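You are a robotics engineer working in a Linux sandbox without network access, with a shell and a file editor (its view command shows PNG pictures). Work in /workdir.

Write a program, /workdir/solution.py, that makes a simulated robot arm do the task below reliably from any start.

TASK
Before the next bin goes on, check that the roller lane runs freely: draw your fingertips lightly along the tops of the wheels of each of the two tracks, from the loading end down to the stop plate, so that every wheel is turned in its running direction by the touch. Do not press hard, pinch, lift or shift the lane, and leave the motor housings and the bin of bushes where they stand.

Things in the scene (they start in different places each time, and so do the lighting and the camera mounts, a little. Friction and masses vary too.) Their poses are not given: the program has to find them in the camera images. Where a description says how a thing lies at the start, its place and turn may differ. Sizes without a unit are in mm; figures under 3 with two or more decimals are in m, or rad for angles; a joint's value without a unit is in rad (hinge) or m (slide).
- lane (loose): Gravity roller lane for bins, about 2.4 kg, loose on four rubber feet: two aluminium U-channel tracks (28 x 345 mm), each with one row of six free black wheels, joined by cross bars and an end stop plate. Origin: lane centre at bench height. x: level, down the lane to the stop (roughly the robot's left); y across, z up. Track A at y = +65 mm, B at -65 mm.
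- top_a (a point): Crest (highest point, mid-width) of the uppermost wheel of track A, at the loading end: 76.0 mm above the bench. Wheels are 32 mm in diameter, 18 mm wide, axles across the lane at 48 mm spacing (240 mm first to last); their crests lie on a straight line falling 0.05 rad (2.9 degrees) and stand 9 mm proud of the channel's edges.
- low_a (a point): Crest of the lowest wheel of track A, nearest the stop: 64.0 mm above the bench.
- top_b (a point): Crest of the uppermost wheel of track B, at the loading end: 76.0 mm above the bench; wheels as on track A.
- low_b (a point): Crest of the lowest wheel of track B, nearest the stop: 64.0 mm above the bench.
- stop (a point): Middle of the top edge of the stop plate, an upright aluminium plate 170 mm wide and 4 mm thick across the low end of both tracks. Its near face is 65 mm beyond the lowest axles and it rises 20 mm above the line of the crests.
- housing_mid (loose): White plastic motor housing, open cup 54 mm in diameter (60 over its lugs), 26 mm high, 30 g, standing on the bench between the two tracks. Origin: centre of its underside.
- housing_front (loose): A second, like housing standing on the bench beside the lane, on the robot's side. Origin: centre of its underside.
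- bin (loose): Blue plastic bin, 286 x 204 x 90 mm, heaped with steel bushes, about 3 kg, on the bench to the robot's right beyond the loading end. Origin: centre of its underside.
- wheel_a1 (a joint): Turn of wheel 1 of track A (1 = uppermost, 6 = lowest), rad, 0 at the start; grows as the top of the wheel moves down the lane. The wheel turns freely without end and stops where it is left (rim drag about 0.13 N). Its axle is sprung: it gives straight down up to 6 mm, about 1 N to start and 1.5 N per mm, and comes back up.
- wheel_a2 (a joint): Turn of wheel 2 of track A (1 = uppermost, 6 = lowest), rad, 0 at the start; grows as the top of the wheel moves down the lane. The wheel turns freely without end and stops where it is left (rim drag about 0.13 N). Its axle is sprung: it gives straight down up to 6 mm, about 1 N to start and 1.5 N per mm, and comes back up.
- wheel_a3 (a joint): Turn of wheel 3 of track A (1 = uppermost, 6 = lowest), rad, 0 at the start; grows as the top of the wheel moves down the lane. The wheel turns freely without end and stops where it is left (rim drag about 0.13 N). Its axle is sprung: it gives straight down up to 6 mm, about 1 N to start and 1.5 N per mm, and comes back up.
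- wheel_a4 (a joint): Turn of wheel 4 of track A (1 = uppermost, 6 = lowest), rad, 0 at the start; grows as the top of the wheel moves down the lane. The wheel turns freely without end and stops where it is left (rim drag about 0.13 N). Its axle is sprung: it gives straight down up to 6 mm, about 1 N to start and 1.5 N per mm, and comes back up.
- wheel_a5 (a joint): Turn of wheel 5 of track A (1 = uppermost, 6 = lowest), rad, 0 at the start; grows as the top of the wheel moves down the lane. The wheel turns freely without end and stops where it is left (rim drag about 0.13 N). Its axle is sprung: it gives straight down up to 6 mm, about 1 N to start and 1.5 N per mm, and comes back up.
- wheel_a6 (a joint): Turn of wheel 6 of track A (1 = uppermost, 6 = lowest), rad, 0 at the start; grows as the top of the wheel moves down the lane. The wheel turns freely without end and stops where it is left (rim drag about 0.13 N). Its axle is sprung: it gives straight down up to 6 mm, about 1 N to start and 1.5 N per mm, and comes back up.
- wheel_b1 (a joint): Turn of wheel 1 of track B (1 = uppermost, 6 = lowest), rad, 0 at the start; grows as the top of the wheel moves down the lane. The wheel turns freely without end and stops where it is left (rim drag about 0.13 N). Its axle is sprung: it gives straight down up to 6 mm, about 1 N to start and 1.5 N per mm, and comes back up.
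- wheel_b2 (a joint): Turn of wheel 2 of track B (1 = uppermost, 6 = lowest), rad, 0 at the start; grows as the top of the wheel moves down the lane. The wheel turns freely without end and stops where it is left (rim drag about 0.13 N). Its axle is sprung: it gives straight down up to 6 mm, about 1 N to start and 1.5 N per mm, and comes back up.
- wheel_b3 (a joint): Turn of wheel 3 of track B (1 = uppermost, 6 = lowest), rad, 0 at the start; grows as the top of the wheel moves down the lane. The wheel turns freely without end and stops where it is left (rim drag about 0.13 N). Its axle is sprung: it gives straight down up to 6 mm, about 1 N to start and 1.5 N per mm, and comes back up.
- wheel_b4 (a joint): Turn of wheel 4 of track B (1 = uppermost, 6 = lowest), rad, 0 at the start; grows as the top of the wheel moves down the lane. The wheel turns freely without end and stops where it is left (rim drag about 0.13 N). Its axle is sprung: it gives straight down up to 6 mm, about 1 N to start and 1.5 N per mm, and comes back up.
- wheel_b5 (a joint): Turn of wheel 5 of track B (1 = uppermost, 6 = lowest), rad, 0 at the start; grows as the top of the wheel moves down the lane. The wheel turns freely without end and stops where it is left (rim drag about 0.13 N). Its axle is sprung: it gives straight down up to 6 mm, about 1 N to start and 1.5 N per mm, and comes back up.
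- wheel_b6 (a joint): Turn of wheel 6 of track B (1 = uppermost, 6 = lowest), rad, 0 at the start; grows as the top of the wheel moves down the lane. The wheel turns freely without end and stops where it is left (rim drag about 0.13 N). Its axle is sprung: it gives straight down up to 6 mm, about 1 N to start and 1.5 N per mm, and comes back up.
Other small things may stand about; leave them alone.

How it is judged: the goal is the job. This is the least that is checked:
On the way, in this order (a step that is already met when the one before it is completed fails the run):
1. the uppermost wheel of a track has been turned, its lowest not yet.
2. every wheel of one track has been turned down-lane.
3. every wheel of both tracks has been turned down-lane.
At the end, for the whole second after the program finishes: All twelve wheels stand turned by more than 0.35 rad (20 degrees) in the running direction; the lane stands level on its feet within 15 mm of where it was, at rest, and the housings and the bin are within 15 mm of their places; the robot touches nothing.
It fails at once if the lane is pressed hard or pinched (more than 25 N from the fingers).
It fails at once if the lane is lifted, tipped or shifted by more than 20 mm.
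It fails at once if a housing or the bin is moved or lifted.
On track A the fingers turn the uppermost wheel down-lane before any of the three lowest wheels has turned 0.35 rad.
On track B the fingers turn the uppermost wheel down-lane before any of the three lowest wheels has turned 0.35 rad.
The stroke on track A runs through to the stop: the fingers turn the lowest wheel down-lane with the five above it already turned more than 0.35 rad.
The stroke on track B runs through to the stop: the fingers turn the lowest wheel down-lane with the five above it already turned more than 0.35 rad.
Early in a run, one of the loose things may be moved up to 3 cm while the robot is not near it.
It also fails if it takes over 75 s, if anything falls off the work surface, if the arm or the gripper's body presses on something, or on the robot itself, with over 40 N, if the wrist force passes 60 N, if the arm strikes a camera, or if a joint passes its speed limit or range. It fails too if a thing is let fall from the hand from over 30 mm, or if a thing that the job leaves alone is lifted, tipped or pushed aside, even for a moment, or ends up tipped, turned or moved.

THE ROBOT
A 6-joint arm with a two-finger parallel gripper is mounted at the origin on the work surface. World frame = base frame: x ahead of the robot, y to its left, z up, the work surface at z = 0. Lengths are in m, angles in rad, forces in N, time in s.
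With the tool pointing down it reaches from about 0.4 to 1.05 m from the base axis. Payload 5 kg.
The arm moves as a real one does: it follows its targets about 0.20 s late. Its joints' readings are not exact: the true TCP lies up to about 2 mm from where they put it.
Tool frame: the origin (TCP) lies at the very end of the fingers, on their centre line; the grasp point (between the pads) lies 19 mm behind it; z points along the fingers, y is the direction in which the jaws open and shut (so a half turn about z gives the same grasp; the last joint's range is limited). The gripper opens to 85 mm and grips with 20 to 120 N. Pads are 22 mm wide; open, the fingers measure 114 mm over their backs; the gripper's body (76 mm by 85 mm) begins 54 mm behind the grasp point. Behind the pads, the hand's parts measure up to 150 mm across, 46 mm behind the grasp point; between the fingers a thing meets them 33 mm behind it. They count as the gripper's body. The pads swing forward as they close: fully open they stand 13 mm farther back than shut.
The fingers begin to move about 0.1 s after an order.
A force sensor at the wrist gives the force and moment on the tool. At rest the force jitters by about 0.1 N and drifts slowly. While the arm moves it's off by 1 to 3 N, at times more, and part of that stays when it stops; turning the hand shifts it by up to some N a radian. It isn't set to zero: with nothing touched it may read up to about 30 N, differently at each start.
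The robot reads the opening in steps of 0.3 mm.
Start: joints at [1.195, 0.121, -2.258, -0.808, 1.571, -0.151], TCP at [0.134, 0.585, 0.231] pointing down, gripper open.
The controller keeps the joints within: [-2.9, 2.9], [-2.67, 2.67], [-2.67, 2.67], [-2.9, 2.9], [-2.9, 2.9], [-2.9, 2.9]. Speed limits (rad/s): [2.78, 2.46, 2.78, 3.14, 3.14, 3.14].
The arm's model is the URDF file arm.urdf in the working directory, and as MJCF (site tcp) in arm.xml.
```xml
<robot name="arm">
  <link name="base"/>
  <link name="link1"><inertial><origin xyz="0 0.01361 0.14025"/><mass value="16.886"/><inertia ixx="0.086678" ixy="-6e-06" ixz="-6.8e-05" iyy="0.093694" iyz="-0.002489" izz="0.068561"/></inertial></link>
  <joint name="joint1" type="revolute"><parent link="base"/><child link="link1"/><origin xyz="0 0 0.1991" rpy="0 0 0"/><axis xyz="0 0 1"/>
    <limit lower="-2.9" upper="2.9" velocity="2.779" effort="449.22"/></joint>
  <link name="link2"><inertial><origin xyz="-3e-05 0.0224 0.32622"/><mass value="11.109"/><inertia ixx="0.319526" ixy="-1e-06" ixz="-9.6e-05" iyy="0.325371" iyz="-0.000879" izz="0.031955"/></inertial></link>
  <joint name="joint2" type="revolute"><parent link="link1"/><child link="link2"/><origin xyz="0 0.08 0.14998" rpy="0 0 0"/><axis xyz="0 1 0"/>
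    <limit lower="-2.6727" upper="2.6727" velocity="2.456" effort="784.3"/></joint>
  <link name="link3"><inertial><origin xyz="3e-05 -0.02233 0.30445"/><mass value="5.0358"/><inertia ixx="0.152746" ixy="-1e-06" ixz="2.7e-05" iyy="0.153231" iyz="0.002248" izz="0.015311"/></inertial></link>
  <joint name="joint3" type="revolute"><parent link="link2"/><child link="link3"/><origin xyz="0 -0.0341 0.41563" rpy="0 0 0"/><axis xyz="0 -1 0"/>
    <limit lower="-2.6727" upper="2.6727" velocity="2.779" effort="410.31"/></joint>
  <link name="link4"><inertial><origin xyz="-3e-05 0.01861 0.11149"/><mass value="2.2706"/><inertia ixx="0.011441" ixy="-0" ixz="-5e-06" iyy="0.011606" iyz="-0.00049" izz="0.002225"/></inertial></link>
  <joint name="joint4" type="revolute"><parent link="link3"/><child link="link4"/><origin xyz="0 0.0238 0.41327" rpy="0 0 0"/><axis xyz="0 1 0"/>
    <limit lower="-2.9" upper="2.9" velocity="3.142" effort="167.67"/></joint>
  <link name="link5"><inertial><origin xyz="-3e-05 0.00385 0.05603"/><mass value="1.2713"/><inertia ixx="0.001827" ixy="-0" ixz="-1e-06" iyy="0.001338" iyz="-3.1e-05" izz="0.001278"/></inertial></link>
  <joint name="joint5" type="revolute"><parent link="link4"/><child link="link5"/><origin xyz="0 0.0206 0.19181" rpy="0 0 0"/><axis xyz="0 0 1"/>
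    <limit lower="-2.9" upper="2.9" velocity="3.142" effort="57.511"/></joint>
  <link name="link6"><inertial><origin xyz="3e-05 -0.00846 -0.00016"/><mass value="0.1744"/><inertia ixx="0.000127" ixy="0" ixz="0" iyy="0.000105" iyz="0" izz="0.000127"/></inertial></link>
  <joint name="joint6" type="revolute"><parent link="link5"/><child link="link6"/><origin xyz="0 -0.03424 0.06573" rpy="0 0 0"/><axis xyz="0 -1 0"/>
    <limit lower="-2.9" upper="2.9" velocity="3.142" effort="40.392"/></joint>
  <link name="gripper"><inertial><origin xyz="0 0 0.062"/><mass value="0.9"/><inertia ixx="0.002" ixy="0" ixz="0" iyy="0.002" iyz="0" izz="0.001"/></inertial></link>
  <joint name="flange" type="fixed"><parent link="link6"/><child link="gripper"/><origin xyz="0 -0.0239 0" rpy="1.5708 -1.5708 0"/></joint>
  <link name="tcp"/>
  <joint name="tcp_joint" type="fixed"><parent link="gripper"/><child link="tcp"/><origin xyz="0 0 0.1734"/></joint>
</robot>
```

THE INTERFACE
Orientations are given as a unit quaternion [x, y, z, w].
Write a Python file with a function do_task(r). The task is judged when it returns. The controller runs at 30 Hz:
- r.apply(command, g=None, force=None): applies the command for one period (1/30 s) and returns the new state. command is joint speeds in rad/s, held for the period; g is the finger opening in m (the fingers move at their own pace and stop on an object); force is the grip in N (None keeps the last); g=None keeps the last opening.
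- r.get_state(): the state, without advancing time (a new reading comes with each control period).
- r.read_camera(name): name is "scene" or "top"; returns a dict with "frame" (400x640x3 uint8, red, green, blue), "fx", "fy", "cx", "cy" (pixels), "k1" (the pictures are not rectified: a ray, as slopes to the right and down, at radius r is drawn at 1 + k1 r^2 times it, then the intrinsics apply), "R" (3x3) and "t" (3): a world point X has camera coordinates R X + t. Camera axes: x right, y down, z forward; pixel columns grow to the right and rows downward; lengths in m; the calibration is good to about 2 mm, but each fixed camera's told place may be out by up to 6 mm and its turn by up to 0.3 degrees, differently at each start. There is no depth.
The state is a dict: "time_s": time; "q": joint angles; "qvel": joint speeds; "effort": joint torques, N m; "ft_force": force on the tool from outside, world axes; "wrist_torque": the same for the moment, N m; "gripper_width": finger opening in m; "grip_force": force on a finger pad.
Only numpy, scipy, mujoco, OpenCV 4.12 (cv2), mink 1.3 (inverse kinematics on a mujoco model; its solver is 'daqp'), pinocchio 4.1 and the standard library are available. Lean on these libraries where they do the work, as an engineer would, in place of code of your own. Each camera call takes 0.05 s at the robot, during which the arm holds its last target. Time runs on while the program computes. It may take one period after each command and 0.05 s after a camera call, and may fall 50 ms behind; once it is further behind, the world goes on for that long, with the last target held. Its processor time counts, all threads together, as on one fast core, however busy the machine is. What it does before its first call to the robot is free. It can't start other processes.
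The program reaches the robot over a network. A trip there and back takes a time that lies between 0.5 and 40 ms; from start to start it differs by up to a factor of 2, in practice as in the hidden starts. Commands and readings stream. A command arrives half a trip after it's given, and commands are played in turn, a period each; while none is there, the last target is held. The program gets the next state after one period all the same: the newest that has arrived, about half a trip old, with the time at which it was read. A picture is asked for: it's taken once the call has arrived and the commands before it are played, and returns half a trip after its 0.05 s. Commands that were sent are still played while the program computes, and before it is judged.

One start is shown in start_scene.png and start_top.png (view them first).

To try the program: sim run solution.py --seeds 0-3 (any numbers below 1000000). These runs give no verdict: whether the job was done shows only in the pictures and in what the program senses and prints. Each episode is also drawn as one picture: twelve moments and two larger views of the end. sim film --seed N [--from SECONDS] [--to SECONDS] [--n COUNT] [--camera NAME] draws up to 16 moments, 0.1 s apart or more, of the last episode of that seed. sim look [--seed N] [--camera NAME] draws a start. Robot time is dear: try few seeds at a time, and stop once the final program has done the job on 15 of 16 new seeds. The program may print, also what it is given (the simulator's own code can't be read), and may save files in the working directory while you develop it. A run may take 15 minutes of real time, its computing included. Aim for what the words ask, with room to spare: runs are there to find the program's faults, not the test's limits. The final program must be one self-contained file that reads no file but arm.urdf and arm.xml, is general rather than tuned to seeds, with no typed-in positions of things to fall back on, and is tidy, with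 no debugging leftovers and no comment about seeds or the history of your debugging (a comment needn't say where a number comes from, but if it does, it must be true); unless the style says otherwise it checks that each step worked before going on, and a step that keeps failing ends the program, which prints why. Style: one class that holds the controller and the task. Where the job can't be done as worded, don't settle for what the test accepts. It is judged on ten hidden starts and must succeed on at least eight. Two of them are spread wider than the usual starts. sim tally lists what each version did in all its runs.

View /workdir/start_scene.png

View /workdir/start_top.png

```bash
cd /workdir; ls -la; cat arm.xml; sim --help; sim run --help; sim look --help; nproc
```

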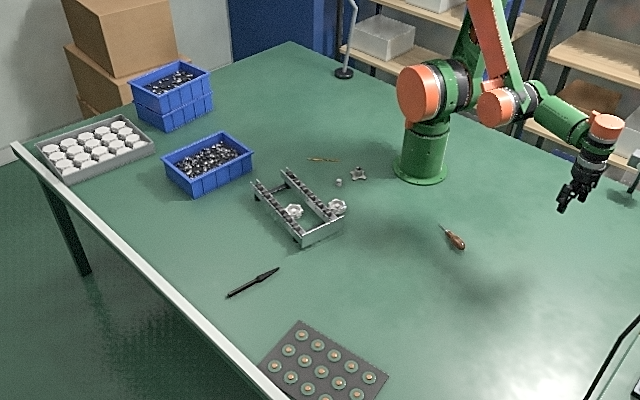

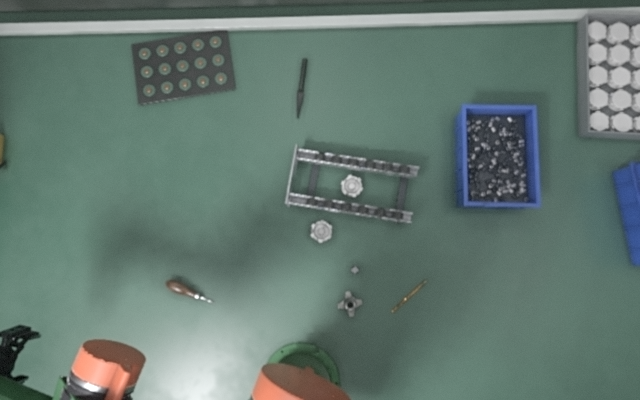

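```text
total 736
drwxr-xr-x  3 agent agent   4096 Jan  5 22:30 .
drwxr-xr-x 23 root  root    4096 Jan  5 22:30 ..
-rw-r--r--  1 agent agent   3063 Jan  1  1970 arm.urdf
-rw-r--r--  1 agent agent   2095 Jan  1  1970 arm.xml
drwxr-xr-x  2 agent agent   4096 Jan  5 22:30 pics
-rw-r--r--  1 agent agent 424430 Jan  1  1970 start_scene.png
-rw-r--r--  1 agent agent 305860 Jan  1  1970 start_top.png
<mujoco model="arm">
  <compiler angle="radian" eulerseq="XYZ"/>
  <worldbody>
    <body name="link1" pos="0 0 0.1991" euler="0 0 0">
      <joint name="joint1" axis="0 0 1" range="-2.9 2.9" armature="20.9"/>
      <inertial pos="0 0.01361 0.14025" mass="16.886" fullinertia="0.086678 0.093694 0.068561 -6e-06 -6.8e-05 -0.002489"/>
      <body name="link2" pos="0 0.08 0.14998" euler="0 0 0">
        <joint name="joint2" axis="0 1 0" range="-2.6727 2.6727" armature="64"/>
        <inertial pos="-3e-05 0.0224 0.32622" mass="11.109" fullinertia="0.319526 0.325371 0.031955 -1e-06 -9.6e-05 -0.000879"/>
        <body name="link3" pos="0 -0.0341 0.41563" euler="0 0 0">
          <joint name="joint3" axis="0 -1 0" range="-2.6727 2.6727" armature="19.4"/>
          <inertial pos="3e-05 -0.02233 0.30445" mass="5.0358" fullinertia="0.152746 0.153231 0.015311 -1e-06 2.7e-05 0.002248"/>
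          <body name="link4" pos="0 0.0238 0.41327" euler="0 0 0">
            <joint name="joint4" axis="0 1 0" range="-2.9 2.9" armature="2.44"/>
            <inertial pos="-3e-05 0.01861 0.11149" mass="2.2706" fullinertia="0.011441 0.011606 0.002225 -0 -5e-06 -0.00049"/>
            <body name="link5" pos="0 0.0206 0.19181" euler="0 0 0">
              <joint name="joint5" axis="0 0 1" range="-2.9 2.9" armature="0.493"/>
              <inertial pos="-3e-05 0.00385 0.05603" mass="1.2713" fullinertia="0.001827 0.001338 0.001278 -0 -1e-06 -3.1e-05"/>
              <body name="link6" pos="0 -0.03424 0.06573" euler="0 0 0">
                <joint name="joint6" axis="0 -1 0" range="-2.9 2.9" armature="0.334"/>
                <inertial pos="3e-05 -0.00846 -0.00016" mass="0.1744" fullinertia="0.000127 0.000105 0.000127 0 0 0"/>
                <body name="gripper" pos="0 -0.0239 0" euler="1.5708 -1.5708 0">
                  <inertial pos="0 0 0.062" mass="0.9" diaginertia="0.002 0.002 0.001"/>
                  <site name="tcp" pos="0 0 0.1734"/>
                </body>
              </body>
            </body>
          </body>
        </body>
      </body>
    </body>
  </worldbody>
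</mujoco>usage: sim [-h] {run,look,film,tally} ...

positional arguments:
  {run,look,film,tally}

options:
  -h, --help            show this help message and exit
usage: sim run [-h] [--seeds SEEDS] [--film] program

positional arguments:
  program

options:
  -h, --help     show this help message and exit
  --seeds SEEDS
  --film
usage: sim look [-h] [--seed SEED] [--camera CAMERA]

options:
  -h, --help       show this help message and exit
  --seed SEED
  --camera CAMERA
4
```

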